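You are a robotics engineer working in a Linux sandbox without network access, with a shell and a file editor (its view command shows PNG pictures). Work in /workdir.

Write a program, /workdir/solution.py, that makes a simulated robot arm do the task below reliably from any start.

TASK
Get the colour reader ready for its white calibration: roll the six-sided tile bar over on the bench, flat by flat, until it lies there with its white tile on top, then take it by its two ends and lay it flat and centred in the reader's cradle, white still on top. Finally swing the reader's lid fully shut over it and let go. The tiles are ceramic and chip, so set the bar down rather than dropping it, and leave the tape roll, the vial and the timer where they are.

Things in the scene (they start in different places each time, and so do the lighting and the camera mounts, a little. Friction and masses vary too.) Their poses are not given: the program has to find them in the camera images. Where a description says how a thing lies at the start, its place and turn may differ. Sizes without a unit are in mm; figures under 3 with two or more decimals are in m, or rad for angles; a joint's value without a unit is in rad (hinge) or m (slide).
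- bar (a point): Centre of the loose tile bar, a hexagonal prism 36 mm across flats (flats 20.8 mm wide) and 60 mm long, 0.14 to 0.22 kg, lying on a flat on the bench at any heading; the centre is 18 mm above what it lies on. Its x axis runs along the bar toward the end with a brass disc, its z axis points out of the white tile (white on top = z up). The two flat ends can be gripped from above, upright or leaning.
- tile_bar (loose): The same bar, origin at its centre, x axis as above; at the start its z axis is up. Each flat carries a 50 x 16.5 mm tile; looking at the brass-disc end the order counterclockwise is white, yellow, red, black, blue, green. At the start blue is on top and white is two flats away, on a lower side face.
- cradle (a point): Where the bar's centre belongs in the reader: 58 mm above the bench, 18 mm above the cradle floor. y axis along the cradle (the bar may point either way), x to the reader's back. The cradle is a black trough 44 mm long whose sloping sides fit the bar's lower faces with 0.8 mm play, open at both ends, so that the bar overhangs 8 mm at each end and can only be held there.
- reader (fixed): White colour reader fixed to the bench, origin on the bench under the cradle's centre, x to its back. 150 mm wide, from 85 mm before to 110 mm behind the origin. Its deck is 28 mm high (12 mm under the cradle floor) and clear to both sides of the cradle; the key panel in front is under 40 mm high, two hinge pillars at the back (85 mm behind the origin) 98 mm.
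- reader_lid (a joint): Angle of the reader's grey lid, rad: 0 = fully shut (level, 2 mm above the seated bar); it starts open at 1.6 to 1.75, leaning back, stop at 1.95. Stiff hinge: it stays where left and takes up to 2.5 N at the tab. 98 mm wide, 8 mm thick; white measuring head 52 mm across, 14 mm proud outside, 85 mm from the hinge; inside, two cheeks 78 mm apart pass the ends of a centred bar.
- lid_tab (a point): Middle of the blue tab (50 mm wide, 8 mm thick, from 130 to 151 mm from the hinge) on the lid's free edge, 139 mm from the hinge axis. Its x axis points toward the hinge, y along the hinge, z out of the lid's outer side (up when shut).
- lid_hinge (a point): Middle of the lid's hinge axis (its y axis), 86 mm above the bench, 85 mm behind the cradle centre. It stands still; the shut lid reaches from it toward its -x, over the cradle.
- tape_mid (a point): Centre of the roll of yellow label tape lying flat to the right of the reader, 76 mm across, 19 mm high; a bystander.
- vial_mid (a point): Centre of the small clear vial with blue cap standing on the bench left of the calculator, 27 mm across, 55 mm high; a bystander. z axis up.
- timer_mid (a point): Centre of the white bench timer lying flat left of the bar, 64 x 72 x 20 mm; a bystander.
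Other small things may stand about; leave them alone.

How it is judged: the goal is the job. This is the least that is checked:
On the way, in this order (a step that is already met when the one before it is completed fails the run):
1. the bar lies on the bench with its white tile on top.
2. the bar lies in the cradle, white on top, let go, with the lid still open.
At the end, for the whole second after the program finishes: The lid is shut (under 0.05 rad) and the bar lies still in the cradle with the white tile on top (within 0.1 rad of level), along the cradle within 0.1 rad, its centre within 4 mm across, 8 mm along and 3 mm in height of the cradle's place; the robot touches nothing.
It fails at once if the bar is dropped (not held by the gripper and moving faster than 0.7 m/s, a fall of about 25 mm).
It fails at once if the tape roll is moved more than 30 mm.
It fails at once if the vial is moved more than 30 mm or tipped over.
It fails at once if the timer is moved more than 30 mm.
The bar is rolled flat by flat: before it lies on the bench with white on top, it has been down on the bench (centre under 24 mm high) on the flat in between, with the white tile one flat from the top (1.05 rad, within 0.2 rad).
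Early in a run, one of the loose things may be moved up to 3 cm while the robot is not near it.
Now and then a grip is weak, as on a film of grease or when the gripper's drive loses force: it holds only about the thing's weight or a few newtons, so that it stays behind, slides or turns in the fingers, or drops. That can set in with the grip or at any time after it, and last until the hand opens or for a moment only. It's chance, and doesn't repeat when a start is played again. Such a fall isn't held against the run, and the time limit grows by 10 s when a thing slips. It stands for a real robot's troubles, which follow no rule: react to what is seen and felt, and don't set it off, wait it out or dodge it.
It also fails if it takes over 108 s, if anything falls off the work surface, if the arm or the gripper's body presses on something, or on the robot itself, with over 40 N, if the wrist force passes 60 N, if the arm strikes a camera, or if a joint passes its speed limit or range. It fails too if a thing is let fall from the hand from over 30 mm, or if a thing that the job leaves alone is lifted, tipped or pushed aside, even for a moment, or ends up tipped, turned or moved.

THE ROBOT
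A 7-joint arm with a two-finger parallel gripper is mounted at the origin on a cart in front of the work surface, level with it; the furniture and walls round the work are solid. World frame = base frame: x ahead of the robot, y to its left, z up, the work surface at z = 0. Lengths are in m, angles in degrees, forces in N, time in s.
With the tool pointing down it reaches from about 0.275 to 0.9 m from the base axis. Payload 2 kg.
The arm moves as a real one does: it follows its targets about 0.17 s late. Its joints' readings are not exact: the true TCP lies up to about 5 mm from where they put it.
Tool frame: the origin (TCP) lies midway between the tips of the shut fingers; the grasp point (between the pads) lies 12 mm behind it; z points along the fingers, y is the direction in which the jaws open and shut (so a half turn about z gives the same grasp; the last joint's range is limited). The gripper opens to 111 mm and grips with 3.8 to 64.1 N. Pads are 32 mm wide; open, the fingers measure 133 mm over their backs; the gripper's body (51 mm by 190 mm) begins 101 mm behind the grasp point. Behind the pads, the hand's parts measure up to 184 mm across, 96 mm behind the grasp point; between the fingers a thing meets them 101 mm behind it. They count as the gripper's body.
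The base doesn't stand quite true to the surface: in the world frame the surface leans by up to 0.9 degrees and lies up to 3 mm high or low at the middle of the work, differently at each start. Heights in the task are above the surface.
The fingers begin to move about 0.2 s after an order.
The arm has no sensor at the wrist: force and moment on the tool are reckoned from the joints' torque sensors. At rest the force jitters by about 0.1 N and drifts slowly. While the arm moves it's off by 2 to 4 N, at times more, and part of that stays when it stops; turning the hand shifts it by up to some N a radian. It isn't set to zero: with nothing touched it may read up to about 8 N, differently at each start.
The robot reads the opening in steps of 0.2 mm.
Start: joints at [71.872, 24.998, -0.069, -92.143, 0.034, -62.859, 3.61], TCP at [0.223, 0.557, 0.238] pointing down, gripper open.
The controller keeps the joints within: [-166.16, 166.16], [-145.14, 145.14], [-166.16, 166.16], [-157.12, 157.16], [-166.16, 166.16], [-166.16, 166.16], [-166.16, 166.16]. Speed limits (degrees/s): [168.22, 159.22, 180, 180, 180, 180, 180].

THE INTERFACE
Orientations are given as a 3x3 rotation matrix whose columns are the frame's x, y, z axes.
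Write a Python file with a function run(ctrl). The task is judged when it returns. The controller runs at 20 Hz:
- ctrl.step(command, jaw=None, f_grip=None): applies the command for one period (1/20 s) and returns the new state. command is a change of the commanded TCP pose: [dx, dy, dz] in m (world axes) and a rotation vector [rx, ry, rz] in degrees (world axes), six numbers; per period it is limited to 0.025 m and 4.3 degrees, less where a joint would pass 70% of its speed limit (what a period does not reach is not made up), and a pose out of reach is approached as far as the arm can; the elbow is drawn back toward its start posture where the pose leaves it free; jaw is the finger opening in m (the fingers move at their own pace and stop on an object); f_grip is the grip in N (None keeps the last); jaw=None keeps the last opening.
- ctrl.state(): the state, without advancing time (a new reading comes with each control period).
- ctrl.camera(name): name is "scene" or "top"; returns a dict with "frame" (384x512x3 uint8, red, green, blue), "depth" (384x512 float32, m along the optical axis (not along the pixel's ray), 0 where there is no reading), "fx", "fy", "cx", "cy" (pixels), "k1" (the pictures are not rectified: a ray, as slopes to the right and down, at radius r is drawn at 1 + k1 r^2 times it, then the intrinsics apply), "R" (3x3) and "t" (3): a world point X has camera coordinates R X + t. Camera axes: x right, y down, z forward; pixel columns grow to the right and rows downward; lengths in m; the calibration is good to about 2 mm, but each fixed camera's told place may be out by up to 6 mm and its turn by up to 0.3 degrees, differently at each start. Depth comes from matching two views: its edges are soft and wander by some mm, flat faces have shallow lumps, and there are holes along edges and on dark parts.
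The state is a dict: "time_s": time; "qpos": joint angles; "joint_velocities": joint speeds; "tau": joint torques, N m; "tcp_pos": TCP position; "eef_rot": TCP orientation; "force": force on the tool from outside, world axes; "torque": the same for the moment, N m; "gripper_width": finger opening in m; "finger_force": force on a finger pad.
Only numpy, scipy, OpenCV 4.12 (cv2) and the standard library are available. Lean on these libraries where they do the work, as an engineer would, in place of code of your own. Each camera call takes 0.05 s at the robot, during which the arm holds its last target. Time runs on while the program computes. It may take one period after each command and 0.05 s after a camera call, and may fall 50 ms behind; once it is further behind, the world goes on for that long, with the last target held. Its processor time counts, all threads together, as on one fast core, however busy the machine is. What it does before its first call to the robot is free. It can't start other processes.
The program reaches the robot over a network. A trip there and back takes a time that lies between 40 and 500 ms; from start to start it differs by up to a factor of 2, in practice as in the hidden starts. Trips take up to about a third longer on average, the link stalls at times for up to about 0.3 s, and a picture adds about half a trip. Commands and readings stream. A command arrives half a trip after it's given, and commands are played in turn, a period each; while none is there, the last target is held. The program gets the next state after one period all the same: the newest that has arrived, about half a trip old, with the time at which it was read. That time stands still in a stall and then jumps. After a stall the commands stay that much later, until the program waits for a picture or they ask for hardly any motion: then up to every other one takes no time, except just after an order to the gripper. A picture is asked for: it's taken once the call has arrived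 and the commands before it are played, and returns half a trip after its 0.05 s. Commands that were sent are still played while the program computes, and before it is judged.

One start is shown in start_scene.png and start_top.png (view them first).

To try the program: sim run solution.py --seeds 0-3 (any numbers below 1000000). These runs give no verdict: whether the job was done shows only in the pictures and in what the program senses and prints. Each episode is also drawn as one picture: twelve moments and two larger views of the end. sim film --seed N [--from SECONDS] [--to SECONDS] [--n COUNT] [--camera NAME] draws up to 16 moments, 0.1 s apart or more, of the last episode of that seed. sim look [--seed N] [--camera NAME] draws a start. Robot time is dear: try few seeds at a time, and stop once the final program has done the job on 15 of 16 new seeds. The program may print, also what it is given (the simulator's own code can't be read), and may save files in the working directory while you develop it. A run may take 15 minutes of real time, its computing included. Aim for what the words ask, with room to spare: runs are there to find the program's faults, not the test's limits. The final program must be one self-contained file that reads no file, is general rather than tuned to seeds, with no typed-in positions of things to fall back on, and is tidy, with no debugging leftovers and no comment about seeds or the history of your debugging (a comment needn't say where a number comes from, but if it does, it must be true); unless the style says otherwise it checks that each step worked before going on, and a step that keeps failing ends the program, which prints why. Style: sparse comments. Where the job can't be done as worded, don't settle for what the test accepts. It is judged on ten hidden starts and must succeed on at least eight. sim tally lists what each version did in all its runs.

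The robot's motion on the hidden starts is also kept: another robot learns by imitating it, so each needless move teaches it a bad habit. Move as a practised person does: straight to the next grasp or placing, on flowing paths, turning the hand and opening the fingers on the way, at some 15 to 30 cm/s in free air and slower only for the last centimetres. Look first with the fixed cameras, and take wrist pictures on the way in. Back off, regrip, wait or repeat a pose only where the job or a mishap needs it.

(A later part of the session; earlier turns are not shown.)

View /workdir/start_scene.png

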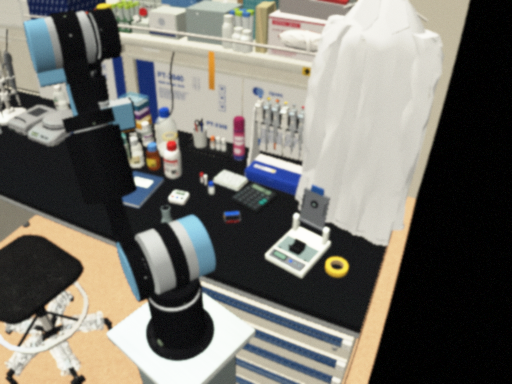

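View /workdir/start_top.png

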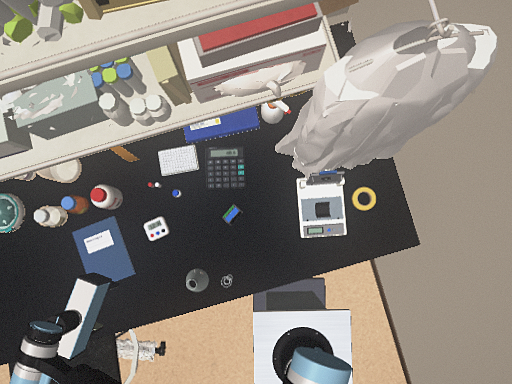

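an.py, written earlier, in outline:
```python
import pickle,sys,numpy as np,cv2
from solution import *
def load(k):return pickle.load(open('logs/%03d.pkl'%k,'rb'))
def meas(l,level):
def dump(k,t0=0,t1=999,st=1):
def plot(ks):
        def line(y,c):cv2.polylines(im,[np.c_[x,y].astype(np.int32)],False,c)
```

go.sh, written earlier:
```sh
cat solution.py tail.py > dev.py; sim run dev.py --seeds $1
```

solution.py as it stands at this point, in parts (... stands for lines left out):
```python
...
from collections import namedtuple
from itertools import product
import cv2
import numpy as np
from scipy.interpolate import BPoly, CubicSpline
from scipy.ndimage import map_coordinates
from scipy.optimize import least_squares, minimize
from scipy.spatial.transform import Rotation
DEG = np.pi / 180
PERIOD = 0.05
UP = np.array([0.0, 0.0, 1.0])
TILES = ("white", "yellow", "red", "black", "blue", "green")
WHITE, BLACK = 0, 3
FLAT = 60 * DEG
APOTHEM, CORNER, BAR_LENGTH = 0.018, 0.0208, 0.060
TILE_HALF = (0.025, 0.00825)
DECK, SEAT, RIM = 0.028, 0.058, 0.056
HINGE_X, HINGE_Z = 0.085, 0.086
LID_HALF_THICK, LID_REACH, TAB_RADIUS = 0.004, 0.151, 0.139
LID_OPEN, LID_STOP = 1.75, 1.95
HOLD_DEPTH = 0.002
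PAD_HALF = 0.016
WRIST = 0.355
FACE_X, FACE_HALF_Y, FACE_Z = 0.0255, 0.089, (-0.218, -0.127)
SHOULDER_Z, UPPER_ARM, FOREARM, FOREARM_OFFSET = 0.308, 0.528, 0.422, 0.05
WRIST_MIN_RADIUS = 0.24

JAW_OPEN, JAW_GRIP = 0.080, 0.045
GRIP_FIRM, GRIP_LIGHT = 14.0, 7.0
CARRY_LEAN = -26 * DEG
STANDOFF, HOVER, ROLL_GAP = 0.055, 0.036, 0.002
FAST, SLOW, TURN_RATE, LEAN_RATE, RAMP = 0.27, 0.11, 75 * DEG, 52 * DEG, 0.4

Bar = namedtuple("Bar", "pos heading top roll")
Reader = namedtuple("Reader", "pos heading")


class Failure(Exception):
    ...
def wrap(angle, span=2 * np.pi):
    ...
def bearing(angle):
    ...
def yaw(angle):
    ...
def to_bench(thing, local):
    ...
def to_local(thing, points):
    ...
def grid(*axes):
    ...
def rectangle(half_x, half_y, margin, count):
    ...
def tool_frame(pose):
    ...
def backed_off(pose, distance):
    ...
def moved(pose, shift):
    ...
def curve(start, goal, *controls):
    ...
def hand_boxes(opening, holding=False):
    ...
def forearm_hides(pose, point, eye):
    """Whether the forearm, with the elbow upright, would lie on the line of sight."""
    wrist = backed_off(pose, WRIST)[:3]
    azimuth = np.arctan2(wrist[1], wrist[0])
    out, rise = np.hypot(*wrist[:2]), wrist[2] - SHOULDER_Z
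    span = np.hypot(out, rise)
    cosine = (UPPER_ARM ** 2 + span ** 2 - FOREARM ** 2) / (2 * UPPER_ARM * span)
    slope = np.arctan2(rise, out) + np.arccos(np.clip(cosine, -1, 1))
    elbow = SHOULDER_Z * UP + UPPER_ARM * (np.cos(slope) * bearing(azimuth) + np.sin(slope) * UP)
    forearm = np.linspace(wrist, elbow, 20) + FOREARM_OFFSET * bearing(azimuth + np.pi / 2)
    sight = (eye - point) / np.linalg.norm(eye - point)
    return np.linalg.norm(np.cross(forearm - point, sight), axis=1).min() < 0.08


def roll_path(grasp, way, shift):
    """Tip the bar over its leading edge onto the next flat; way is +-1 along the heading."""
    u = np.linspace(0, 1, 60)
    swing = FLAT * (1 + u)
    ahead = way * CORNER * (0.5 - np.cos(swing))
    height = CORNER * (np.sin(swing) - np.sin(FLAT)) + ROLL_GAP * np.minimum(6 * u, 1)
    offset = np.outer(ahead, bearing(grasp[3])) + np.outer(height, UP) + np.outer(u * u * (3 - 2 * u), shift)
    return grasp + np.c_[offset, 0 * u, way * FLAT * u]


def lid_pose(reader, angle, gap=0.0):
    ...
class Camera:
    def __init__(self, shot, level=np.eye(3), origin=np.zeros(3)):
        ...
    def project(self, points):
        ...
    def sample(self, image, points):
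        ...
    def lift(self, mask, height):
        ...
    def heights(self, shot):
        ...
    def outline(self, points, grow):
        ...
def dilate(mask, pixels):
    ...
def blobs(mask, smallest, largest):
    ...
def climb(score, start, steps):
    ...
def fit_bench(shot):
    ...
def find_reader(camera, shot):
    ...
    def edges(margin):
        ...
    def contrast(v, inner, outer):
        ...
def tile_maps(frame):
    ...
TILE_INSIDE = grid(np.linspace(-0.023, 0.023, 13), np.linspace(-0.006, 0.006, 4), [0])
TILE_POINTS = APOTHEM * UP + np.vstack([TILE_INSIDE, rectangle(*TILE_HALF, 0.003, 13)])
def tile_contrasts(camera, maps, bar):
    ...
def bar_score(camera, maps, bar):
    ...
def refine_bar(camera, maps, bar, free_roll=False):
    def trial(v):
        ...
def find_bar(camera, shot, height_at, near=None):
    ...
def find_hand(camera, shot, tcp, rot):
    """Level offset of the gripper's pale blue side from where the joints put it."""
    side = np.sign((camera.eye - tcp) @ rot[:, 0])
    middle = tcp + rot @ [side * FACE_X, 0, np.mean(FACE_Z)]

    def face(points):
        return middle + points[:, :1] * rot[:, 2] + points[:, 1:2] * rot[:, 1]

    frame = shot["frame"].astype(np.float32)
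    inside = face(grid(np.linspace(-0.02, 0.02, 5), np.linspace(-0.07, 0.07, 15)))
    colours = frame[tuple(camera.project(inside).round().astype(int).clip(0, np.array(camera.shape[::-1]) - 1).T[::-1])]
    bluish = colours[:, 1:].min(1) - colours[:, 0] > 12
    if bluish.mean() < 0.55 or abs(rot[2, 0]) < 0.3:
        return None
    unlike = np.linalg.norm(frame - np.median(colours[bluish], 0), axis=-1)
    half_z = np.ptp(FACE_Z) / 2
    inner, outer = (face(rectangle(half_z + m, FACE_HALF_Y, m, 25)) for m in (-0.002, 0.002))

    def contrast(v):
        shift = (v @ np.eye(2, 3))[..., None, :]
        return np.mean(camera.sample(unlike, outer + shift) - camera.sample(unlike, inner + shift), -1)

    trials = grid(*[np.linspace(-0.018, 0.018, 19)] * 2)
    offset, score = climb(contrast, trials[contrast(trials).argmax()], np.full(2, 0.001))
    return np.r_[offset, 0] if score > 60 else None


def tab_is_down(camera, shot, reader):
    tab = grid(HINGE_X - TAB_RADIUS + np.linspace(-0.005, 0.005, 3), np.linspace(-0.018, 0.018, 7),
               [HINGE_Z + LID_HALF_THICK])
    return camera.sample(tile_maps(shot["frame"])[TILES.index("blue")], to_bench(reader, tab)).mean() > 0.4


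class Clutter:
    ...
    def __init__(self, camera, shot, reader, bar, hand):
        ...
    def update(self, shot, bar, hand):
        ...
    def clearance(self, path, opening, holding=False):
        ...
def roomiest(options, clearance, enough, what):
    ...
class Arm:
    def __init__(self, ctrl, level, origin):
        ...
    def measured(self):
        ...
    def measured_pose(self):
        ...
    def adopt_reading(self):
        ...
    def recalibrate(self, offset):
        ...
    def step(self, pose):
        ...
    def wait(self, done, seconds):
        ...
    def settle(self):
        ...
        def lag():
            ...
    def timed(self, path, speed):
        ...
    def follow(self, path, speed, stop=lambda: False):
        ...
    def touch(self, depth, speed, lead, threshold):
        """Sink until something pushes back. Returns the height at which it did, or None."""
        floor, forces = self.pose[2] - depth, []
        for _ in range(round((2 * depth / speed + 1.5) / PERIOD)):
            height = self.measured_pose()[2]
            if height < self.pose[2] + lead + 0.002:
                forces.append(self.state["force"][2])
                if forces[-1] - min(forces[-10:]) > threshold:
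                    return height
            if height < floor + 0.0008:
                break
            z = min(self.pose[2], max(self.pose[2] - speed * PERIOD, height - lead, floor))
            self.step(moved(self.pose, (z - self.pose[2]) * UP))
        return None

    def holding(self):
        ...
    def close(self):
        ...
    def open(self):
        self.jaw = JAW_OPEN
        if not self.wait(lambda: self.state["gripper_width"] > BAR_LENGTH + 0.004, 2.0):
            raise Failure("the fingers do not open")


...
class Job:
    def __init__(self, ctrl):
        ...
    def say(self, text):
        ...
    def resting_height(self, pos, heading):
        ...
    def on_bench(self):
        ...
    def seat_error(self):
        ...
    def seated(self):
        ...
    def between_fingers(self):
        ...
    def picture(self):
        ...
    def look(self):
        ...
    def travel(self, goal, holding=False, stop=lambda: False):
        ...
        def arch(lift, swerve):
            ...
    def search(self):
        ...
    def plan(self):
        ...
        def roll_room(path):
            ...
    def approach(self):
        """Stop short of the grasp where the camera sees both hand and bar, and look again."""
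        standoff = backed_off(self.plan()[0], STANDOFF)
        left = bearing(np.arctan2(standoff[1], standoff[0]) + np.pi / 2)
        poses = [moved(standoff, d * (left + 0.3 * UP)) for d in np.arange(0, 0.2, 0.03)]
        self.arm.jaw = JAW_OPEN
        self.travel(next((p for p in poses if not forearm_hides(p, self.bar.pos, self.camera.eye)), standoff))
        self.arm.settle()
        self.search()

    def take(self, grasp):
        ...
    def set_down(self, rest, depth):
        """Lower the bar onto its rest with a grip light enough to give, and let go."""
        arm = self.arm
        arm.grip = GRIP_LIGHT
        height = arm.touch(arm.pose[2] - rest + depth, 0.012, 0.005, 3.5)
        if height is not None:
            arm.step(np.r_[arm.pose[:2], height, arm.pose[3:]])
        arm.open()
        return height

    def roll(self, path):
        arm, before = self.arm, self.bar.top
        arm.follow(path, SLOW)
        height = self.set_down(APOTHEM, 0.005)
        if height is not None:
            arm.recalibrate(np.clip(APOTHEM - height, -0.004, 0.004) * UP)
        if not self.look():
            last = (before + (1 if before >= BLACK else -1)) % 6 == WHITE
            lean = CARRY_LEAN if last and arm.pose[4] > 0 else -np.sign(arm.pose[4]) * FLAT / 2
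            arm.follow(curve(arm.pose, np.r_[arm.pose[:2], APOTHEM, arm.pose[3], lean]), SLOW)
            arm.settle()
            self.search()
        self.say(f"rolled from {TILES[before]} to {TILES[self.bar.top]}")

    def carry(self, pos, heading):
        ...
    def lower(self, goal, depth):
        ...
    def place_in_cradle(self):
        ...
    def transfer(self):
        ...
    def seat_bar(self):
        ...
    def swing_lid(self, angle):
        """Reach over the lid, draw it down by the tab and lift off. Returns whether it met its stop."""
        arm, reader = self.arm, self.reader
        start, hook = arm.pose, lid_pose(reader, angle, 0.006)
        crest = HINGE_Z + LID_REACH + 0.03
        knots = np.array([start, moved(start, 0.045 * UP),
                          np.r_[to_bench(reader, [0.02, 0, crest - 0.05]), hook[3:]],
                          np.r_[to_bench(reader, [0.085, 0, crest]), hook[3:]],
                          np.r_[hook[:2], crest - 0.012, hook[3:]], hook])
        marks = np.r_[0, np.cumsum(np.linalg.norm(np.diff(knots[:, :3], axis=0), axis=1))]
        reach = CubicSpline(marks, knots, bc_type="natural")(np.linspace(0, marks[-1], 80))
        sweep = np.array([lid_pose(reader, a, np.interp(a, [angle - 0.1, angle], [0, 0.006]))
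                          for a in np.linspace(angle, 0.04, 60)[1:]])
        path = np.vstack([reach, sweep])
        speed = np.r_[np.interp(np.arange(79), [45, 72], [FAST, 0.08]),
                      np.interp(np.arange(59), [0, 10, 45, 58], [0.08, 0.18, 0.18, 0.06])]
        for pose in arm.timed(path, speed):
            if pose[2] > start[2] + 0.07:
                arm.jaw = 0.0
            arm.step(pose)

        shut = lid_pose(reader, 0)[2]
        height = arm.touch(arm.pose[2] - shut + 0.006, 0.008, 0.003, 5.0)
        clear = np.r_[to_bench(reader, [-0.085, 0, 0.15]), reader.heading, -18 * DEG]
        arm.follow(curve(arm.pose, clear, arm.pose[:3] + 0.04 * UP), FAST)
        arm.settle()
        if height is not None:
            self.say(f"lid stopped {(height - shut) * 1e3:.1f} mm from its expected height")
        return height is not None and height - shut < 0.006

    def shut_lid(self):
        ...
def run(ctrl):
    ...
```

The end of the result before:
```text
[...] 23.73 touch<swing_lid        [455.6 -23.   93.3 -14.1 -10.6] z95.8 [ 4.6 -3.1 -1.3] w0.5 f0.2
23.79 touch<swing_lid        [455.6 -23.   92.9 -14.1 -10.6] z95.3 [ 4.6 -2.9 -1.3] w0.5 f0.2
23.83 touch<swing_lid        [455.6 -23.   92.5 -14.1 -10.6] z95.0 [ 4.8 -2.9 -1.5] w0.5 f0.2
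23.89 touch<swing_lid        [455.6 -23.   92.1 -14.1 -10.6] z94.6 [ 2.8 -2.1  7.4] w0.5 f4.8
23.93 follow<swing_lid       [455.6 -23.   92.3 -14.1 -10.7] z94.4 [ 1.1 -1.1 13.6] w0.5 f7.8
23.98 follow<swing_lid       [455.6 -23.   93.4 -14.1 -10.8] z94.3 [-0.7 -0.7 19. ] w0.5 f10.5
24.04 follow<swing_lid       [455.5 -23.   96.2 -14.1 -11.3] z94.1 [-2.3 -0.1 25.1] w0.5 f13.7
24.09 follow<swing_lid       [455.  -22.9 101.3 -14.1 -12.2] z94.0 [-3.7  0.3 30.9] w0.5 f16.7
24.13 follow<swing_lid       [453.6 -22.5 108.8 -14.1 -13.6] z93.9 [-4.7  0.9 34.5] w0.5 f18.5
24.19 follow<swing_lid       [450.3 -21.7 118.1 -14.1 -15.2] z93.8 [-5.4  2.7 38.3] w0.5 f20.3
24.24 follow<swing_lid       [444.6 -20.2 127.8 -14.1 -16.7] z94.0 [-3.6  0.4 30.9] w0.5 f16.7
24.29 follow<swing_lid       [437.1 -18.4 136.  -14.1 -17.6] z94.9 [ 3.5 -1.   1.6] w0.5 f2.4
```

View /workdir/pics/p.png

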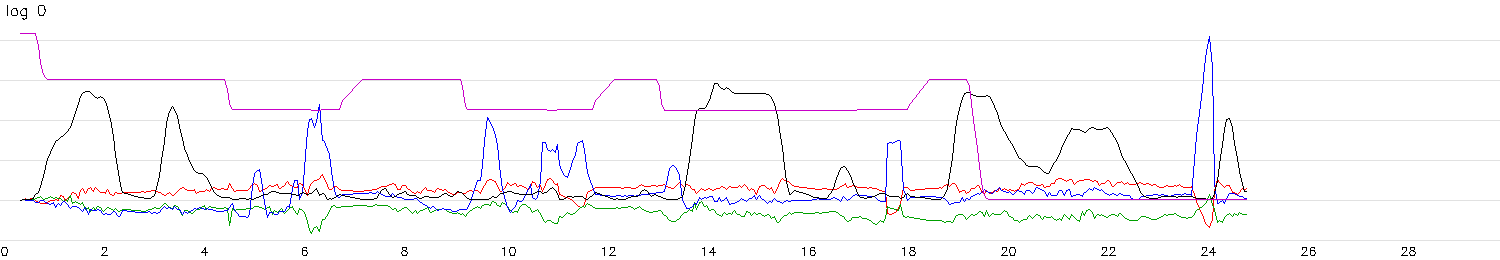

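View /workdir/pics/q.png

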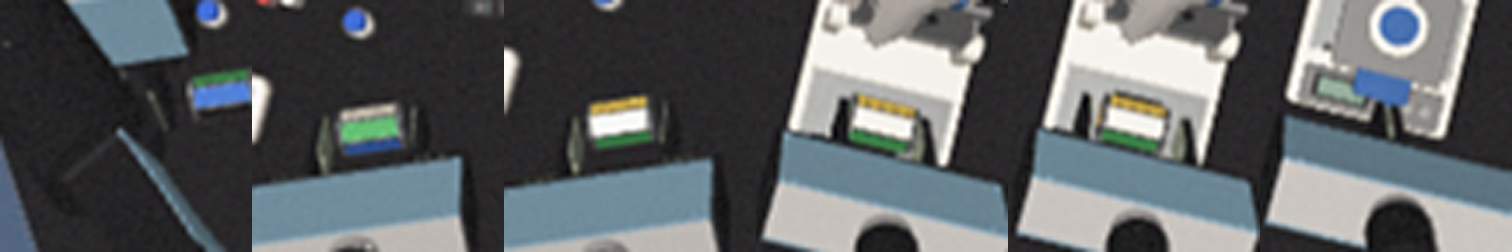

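```bash
cd /workdir; python3 -c "
from an import *
L,P,level=load(0)
for l in L:
  s=l[5]
  if 9.0<s['time_s']<11.8:
    m=meas(l,level);th=30*DEG-m[4];print('%.2f %-16s lean %.1f z %.1f gap %.1f x %.1f'%(s['time_s'],l[0],m[4]/DEG,m[2]*1e3,(m[2]-CORNER*np.sin(FLAT+np.clip(th,0,FLAT)))*1e3,m[0]*1e3),s['force'].round(1))
for c,s,i in P[1:]: print((L[min(i,len(L)-1)][2]-L[i-1][2]).round(4))
c=P[1][0];cv2.imwrite('pics/a.png',cv2.resize(c['frame'][100:300,20:270,::-1],None,fx=4,fy=4))
"
```

View /workdir/pics/a.png

```text
9.01 wait<close       lean 28.8 z 16.8 gap -1.5 x 457.7 [ 3.1 -1.7 -4.9]
9.05 wait<close       lean 29.2 z 17.0 gap -1.2 x 457.4 [ 2.9 -2.  -5.5]
9.10 wait<close       lean 29.5 z 17.5 gap -0.6 x 456.9 [ 2.9 -1.9 -5.5]
9.16 wait<close       lean 29.7 z 18.5 gap 0.4 x 456.3 [ 3.3 -1.6 -5.1]
9.21 wait<close       lean 29.8 z 19.0 gap 0.9 x 455.8 [ 3.2 -2.1 -5. ]
9.25 wait<close       lean 29.8 z 19.2 gap 1.2 x 455.5 [ 3.1 -2.  -4.9]
9.31 wait<close       lean 29.9 z 19.4 gap 1.4 x 455.2 [ 3.2 -2.6 -4.9]
9.35 wait<close       lean 29.9 z 19.4 gap 1.4 x 455.2 [ 3.6 -1.8 -4.8]
9.40 follow<roll      lean 29.9 z 19.4 gap 1.4 x 455.2 [ 3.8 -1.3 -3.2]
9.45 follow<roll      lean 29.9 z 19.4 gap 1.4 x 455.2 [ 3.6 -0.9 -1.5]
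9.51 follow<roll      lean 30.0 z 19.4 gap 1.4 x 455.2 [ 3.8 -0.5  0.7]
9.56 follow<roll      lean 30.0 z 19.4 gap 1.4 x 455.2 [ 3.8 -0.2  2.4]
9.60 follow<roll      lean 30.0 z 19.4 gap 1.4 x 455.2 [ 3.2 -0.6  2.4]
9.66 follow<roll      lean 30.0 z 19.4 gap 1.4 x 455.2 [ 4.3 -0.   6.1]
9.70 follow<roll      lean 29.9 z 19.4 gap 1.3 x 455.2 [ 4.9  0.4 12.4]
9.76 follow<roll      lean 29.6 z 19.3 gap 1.3 x 455.2 [ 6.3  0.2 18. ]
9.80 follow<roll      lean 29.1 z 19.2 gap 1.0 x 455.2 [ 6.5  0.2 16.8]
9.86 follow<roll      lean 27.9 z 18.8 gap 0.4 x 455.4 [ 6.2  1.1 15.8]
9.91 follow<roll      lean 26.4 z 18.5 gap -0.1 x 455.4 [ 6.1  0.9 13.6]
9.96 follow<roll      lean 24.5 z 18.6 gap -0.3 x 454.9 [ 5.1 -0.  11. ]
10.01 follow<roll      lean 22.4 z 19.0 gap -0.2 x 454.2 [ 3.6 -0.2  3.7]
10.05 follow<roll      lean 20.5 z 19.4 gap -0.1 x 453.5 [3.7 0.8 0.1]
10.11 follow<roll      lean 17.7 z 19.9 gap 0.1 x 452.5 [ 4.5  0.4 -2.6]
10.16 follow<roll      lean 15.3 z 20.3 gap 0.2 x 451.6 [ 5.8 -0.2 -4.4]
10.21 follow<roll      lean 12.9 z 20.6 gap 0.4 x 450.6 [ 5.  -1.1 -5.7]
10.26 follow<roll      lean 10.4 z 20.9 gap 0.5 x 449.7 [ 5.2 -1.6 -5. ]
10.31 follow<roll      lean 7.9 z 21.1 gap 0.5 x 448.8 [ 5.5 -1.5 -4.2]
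10.36 follow<roll      lean 5.4 z 21.3 gap 0.6 x 448.0 [ 4.9 -1.7 -2.7]
10.40 follow<roll      lean 3.3 z 21.4 gap 0.7 x 447.4 [ 5.  -0.2 -2.9]
10.45 follow<roll      lean 0.8 z 21.5 gap 0.7 x 446.6 [ 4.8  0.2 -2.7]
10.51 follow<roll      lean -2.1 z 21.6 gap 0.8 x 445.8 [ 4.5  0.4 -1.4]
10.55 follow<roll      lean -4.2 z 21.6 gap 0.8 x 445.2 [ 4.1 -0.1 -0.5]
10.60 follow<roll      lean -6.7 z 21.6 gap 0.9 x 444.5 [ 4.5 -0.6  1.3]
10.66 follow<roll      lean -9.6 z 21.6 gap 1.1 x 443.5 [ 6.1 -1.8 -1.8]
10.71 follow<roll      lean -12.1 z 21.6 gap 1.3 x 442.6 [ 5.5 -1.1 -2.4]
10.76 follow<roll      lean -14.6 z 21.4 gap 1.3 x 441.4 [ 4.5 -1.  -2. ]
10.80 follow<roll      lean -16.6 z 21.1 gap 1.2 x 440.5 [ 5.1 -1.9  2. ]
10.86 follow<roll      lean -19.5 z 20.8 gap 1.2 x 439.5 [ 3.6 -3.3 11.8]
10.90 follow<roll      lean -21.4 z 20.5 gap 1.2 x 438.7 [ 5.4 -4.2 11.9]
10.96 follow<roll      lean -23.9 z 20.1 gap 1.1 x 437.5 [ 6.5 -3.7 10. ]
11.00 touch<set_down   lean -25.4 z 19.6 gap 0.8 x 436.4 [ 6.7 -3.6  9.6]
11.05 touch<set_down   lean -26.8 z 18.9 gap 0.3 x 435.0 [ 6.4 -4.1 10.1]
11.10 touch<set_down   lean -27.9 z 18.3 gap -0.1 x 433.9 [ 5.4 -4.5  9.2]
11.16 touch<set_down   lean -28.8 z 17.8 gap -0.4 x 433.0 [ 5.4 -4.4 11.4]
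11.20 touch<set_down   lean -29.2 z 17.9 gap -0.3 x 432.9 [ 2.7 -2.8  6.3]
11.26 touch<set_down   lean -29.5 z 17.9 gap -0.2 x 432.9 [ 2.5 -3.   4.3]
11.30 touch<set_down   lean -29.6 z 17.9 gap -0.1 x 433.1 [ 2.2 -2.2  3.2]
11.35 touch<set_down   lean -29.7 z 17.9 gap -0.1 x 433.5 [ 2.  -1.7  3. ]
11.40 touch<set_down   lean -29.8 z 17.9 gap -0.1 x 433.9 [ 1.6 -2.2  5.4]
11.45 touch<set_down   lean -29.9 z 17.8 gap -0.2 x 434.3 [ 1.3 -2.3  7. ]
11.50 set_down<roll    lean -30.0 z 17.7 gap -0.4 x 434.6 [ 0.6 -1.6  8.7]
11.55 wait<open        lean -30.0 z 17.5 gap -0.5 x 435.1 [ 0.1 -1.2 11.6]
11.61 wait<open        lean -30.1 z 17.4 gap -0.6 x 435.6 [-0.4 -0.5 12.1]
11.66 wait<open        lean -30.2 z 17.2 gap -0.8 x 436.0 [-0.2 -0.2 12.4]
11.70 wait<open        lean -30.2 z 17.2 gap -0.9 x 436.1 [ 0.3 -0.4  9.7]
11.75 wait<open        lean -30.2 z 17.2 gap -0.8 x 436.1 [3.3 0.7 4.2]
[0. 0. 0.]
[-0.003  -0.0024  0.003 ]
[-0.0006 -0.0001 -0.0002]
[ 0.0005 -0.0006 -0.    ]
[-0.     -0.0007  0.0002]
[0. 0. 0.]
```

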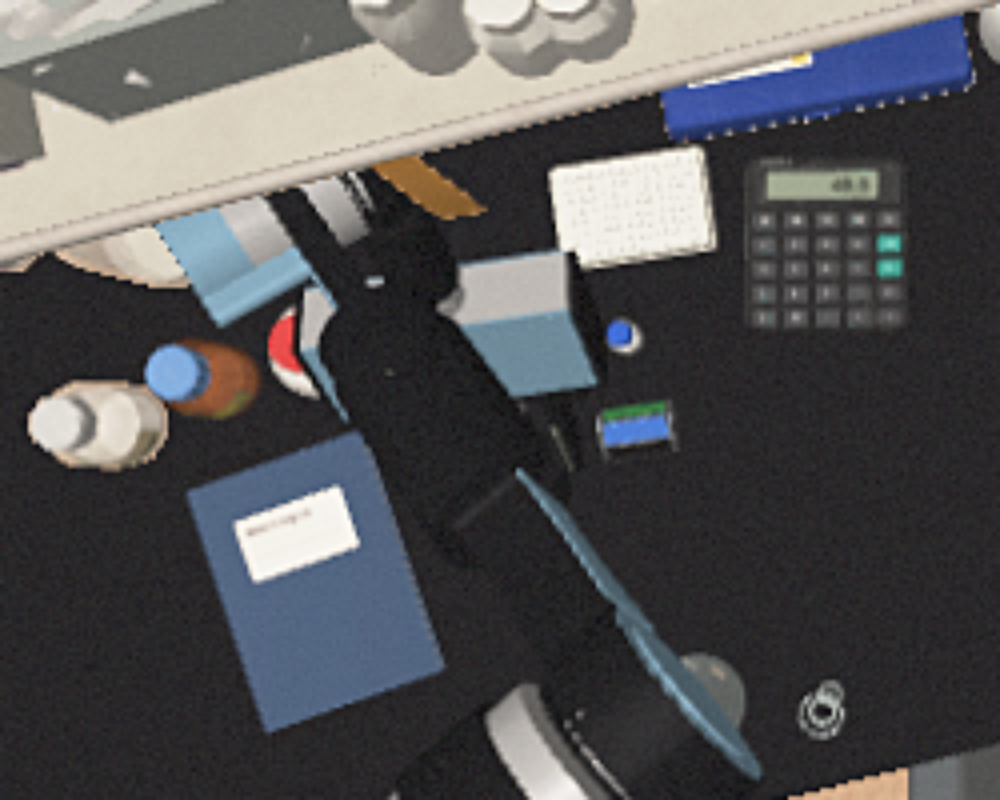

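```bash
cd /workdir; python3 - <<'E'
s=open('solution.py').read()
def rep(a,b):
    global s
    assert s.count(a)==1,a
    s=s.replace(a,b)
i=s.index('    frame = shot["frame"].astype(np.float32)\n    inside');j=s.index('def tab_is_down')
s=s[:i]+'''    covered = dilate(camera.heights(shot) > middle[2] + 0.11, 3).astype(np.float32)
    frame = shot["frame"].astype(np.float32)
    half_z = np.ptp(FACE_Z) / 2
    inside = face(grid(np.linspace(-0.02, 0.02, 5), np.linspace(-0.075, 0.075, 21)))
    colours = np.column_stack([camera.sample(channel, inside) for channel in cv2.split(frame)])
    bluish = (colours[:, 1:].min(1) - colours[:, 0] > 12) & (camera.sample(covered, inside) == 0)
    inner, outer = (face(rectangle(half_z + m, FACE_HALF_Y, m, 25)) for m in (-0.002, 0.002))
    seen = camera.sample(covered, inner) == 0
    if abs(rot[2, 0]) < 0.3 or bluish.sum() < 8 or seen.reshape(2, -1).sum(1).min() < 7:
        return None
    unlike = np.linalg.norm(frame - np.median(colours[bluish], 0), axis=-1)

    def contrast(v):
        shift = (v @ np.eye(2, 3))[..., None, :]
        return np.mean(camera.sample(unlike, outer[seen] + shift) - camera.sample(unlike, inner[seen] + shift), -1)

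    trials = grid(*[np.linspace(-0.018, 0.018, 19)] * 2)
    offset, score = climb(contrast, trials[contrast(trials).argmax()], np.full(2, 0.001))
    return np.r_[offset, 0] if score > 60 else None


'''+s[j:]
rep("0.055, 0.036, 0.002","0.055, 0.036, 0.0035")
rep("GRIP_FIRM, GRIP_LIGHT = 14.0, 7.0","GRIP_FIRM, GRIP_LIGHT = 12.0, 6.0")
rep("np.minimum(6 * u, 1)","np.minimum(15 * u, 1)")
rep("min() < 0.08\n","min() < 0.075\n")
rep("""threshold:
                    return height""","""threshold:
                    self.step(np.r_[self.pose[:2], height, self.pose[3:]])
                    return height""")
rep("""        if height is not None:
            arm.step(np.r_[arm.pose[:2], height, arm.pose[3:]])
""","")
rep("""        self.jaw = JAW_OPEN
        if not self.wait""","""        self.jaw, self.grip = JAW_OPEN, GRIP_FIRM
        if not self.wait""")
rep("0.006, 0.008, 0.003, 5.0","0.006, 0.006, 0.0022, 4.0")
rep("""        self.travel(next((p for p in poses if not forearm_hides(p, self.bar.pos, self.camera.eye)), standoff))
""","""        good = (p for p in poses if not forearm_hides(p, self.bar.pos, self.camera.eye)
                and self.clutter.clearance([p], JAW_OPEN) > 0.012)
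        self.travel(next(good, standoff))
""")
rep("left + 0.3 * UP","left + 0.4 * UP")
open('solution.py','w').write(s)
E
cat >> an.py <<'E'
def survey(k):
    L,P,level=load(k);shot=P[0][0];lv,mid=fit_bench(shot);cam=Camera(shot,lv,mid-lv@(mid*[1,1,0]));rd=find_reader(cam,shot);mid[2]=0;o0=mid-lv@mid
    print('log',k,'reader',rd.pos[:2].round(3),round(rd.heading/DEG),'tilt',(lv[:2,2]/DEG).round(2))
    for c,s,i in P[1:]:
        tcp=(s['tcp_pos']-o0)@lv;rot=lv.T@s['eef_rot'];o=find_hand(cam,c,tcp,rot);l=L[i-1]
        dz=np.nan
        if o is not None:
            side=np.sign((cam.eye-tcp)@rot[:,0]);pts=tcp+o+grid([side*FACE_X],np.linspace(-.07,.07,25),np.linspace(-.195,-.15,6))@rot.T
            d=cam.sample(cam.heights(c),pts)-pts[:,2];d=d[abs(d)<.02];dz=np.median(d) if len(d) else np.nan
        print('  t%.1f'%s['time_s'],(l[1][3:]/DEG).round(),None if o is None else (o[:2]*1e3).round(1),'depth dz %.1f'%(dz*1e3),'z0 %.1f'%((o0-l[2])[2]*1e3),'res',((meas((0,0,l[2],0,0,s),lv)-l[1])*[1e3,1e3,1e3,1/DEG,1/DEG]).round(1),'q',s['qpos'].round())
E
python3 -c "
from an import *
np.set_printoptions(suppress=True,linewidth=200);survey(0)"; sh go.sh 1-4;python3 -c "
from an import *
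np.set_printoptions(suppress=True,linewidth=200)
K=[1,2,3,4]
for k in K:survey(k)
plot(K);pics(K)"
```

View /workdir/pics/p.png

View /workdir/pics/q.png

```text
log 0 reader [ 0.497 -0.033] -14 tilt [-0.01 -0.56]
  t2.7 [ 9. 30.] [2.9 1.6] depth dz 3.4 z0 0.0 res [-0.2  1.   0.9  0.1 -0.1] q [ 38.  53.   5. -66.  13. -86.  29.]
  t7.1 [  8. -30.] [3.2 1.7] depth dz -1.8 z0 0.0 res [-0.  -0.7 -0.2 -0.   0. ] q [  79.   49.  -31. -119.    7.    3.   46.]
  t12.2 [  9. -30.] [3.7 2.1] depth dz -2.5 z0 -3.0 res [-0.3 -0.4 -0.4  0.   0. ] q [  82.   49.  -32. -121.    8.    4.   48.]
  t16.2 [-14. -26.] [3.2 3.4] depth dz -6.4 z0 -2.8 res [ 0.1  1.5  0.   0.2 -0. ] q [  22.   26.  -20. -135.   -3.    4.   23.]
  t18.5 [-14. -26.] [3.  4.2] depth dz -6.6 z0 -2.8 res [-0.  -0.1 -0.2 -0.   0. ] q [  18.   30.  -15. -136.    8.    9.   13.]
  t25.2 [-14. -18.] [4.6 4.8] depth dz -10.4 z0 -3.0 res [ 0.1 -1.3 -0.6 -0.1  0.1] q [  32.   13.  -26. -134.   -1.  -17.   22.]
seed 1: ran (26.92 s, 0.3 s of it while the program computed)
  peaks (forces smoothed over 0.04 s; joint_speed as a share of its limit): {'wrist_N': 20.13, 'joint_speed': 0.7}
  printed:
      7.4 s  rolled from blue to green
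     12.6 s  rolled from green to white
     18.5 s  let go in the cradle
     18.7 s  bar seated: 0.5 mm across, 1.6 mm along, 0.01 rad askew
     25.3 s  lid stopped -0.2 mm from its expected height
     25.3 s  lid shut
    log 2
seed 2: ran (8.58 s, 0.39 s of it while the program computed)
  peaks (forces smoothed over 0.04 s; joint_speed as a share of its limit): {'wrist_N': 15.7, 'joint_speed': 0.43}
  printed:
      7.0 s  rolled from blue to green
    stopped: no room to roll the bar
    log 1
seed 3: stopped at 33.48 s: the force at the wrist passed 60 N (33.48 s, 0.26 s of it while the program computed)
  peaks (forces smoothed over 0.04 s; joint_speed as a share of its limit): {'wrist_N': 76.39, 'joint_speed': 0.7}
  printed:
      8.2 s  rolled from blue to green
     13.5 s  rolled from green to white
     20.2 s  let go in the cradle
     20.5 s  bar seated: -0.4 mm across, 1.7 mm along, 0.00 rad askew
    log 4
seed 4: ran (29.29 s, 0.1 s of it while the program computed)
  peaks (forces smoothed over 0.04 s; joint_speed as a share of its limit): {'wrist_N': 21.5, 'joint_speed': 0.46}
  printed:
      8.0 s  rolled from blue to green
     13.1 s  rolled from green to white
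     19.5 s  let go in the cradle
     19.8 s  bar seated: -0.6 mm across, 1.2 mm along, -0.00 rad askew
     27.7 s  lid stopped -2.3 mm from its expected height
     27.7 s  lid shut
    log 3
seed 1 drawn, picture: /workdir/pics/film_15_1.png
seed 2 drawn, picture: /workdir/pics/film_15_2.png
seed 3 drawn, picture: /workdir/pics/film_15_3.png
seed 4 drawn, picture: /workdir/pics/film_15_4.png
4 run
log 1 reader [ 0.48  -0.007] -12 tilt [-0.48 -0.74]
  t2.5 [104.  30.] [3.1 5.6] depth dz 4.8 z0 0.0 res [ 0.   0.5  1.4  0.1 -0.1] q [ 56.  46.  -4. -92. -23. -63. -36.]
  t7.0 [103. -38.] [4.3 4.9] depth dz -0.4 z0 0.1 res [-0.1  0.1  0.1  0.  -0. ] q [ -13.   42.   36. -116.   33.  -29. -117.]
log 2 reader [0.518 0.025] 13 tilt [ 0.42 -0.26]
  t3.4 [ 46. -30.] [-3.9  8.9] depth dz 0.1 z0 0.0 res [-8.3 13.8  9.1  0.4  0.5] q [  -7.   20.   41. -145.   25.   10.  -43.]
  t7.4 [47. 30.] [-5.   9.5] depth dz -0.0 z0 0.1 res [ 0.5  0.  -0.3 -0.  -0. ] q [ 37.  53.  -3. -85.  -3. -72. -11.]
  t12.6 [47. 30.] [-5.1  9.9] depth dz -1.9 z0 -0.7 res [-0.  -0.3 -0.6 -0.   0.1] q [ 35.  53.   1. -83.  -6. -74.  -8.]
  t16.6 [ 13. -26.] [-3.9  7.8] depth dz -6.9 z0 0.3 res [-0.2  0.7  0.3 -0.   0. ] q [  -7.   20.   12. -134.   17.   -1.  -26.]
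  t18.7 [ 13. -26.] [-3.6  9.4] depth dz -8.5 z0 0.3 res [ 0.1 -0.1 -0.4 -0.   0. ] q [  -8.   25.   14. -135.   14.    5.  -23.]
  t25.6 [ 13. -18.] [-2.4  9.2] depth dz -5.4 z0 -1.5 res [ 0.2 -0.1 -1.1 -0.   0.1] q [   5.   10.   -4. -132.   13.  -21.  -22.]
log 3 reader [ 0.45 -0.02] -12 tilt [ 0.18 -0.08]
  t3.2 [-26. -30.] [-4.4  5.5] depth dz -5.6 z0 0.0 res [ 0.   0.7  0.6  0.  -0.1] q [  84.   49.  -37. -114.   -8.  -21.   92.]
  t8.0 [-26.  30.] [-5.2  5.4] depth dz -4.9 z0 0.0 res [ 0.1  0.4  0.5  0.  -0.1] q [ 12.  48.  15. -89.  13. -64.  43.]
  t13.1 [-26.  30.] [-5.5  5.3] depth dz -3.5 z0 -2.9 res [ 0.   0.5  0.4  0.  -0.1] q [ 11.  50.  15. -86.  12. -66.  42.]
  t17.5 [-12. -26.] [-3.7  7.3] depth dz -9.3 z0 -3.7 res [-0.2  1.5  0.9  0.1 -0.1] q [  31.   25.  -26. -140.  -15.    8.   36.]
  t19.8 [-12. -26.] [-3.7  8.4] depth dz -10.9 z0 -3.7 res [ 0.4  0.4  0.7 -0.  -0.1] q [  23.   28.  -18. -141.    3.   12.   18.]
  t27.9 [-12. -18.] [-1.9  9.2] depth dz -2.5 z0 -6.6 res [ 0.2 -1.1  0.4 -0.2 -0.1] q [  43.    9.  -33. -138.   -7.  -17.   30.]
log 4 reader [ 0.469 -0.076] 2 tilt [-0.88 -0.08]
  t3.1 [-40. -30.] [-2.2 -2.4] depth dz 3.0 z0 0.0 res [-0.3  1.3  0.5  0.1 -0. ] q [  86.   49.  -36. -113.   -8.  -29.  107.]
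  t8.2 [-40.  30.] [-0.7 -1.8] depth dz 1.9 z0 -0.0 res [ 0.1  0.4 -0.   0.  -0. ] q [   7.   44.   16. -100.   18.  -53.   47.]
  t13.5 [-40.  30.] [-0.7 -1.7] depth dz 1.9 z0 2.9 res [ 0.2  0.5 -0.1 -0.  -0. ] q [  6.  45.  15. -98.  18. -55.  46.]
  t17.9 [  2. -26.] [ 0.9 -4. ] depth dz 0.9 z0 4.2 res [ 0.6  2.2  0.7  0.2 -0.1] q [   2.   23.  -14. -143.  -43.   17.   32.]
  t20.5 [  2. -26.] [ 1.1 -3.7] depth dz 2.3 z0 4.2 res [ 0.3  0.4  0.2 -0.  -0.1] q [  -4.   27.   -5. -144.  -22.   19.   12.]
```

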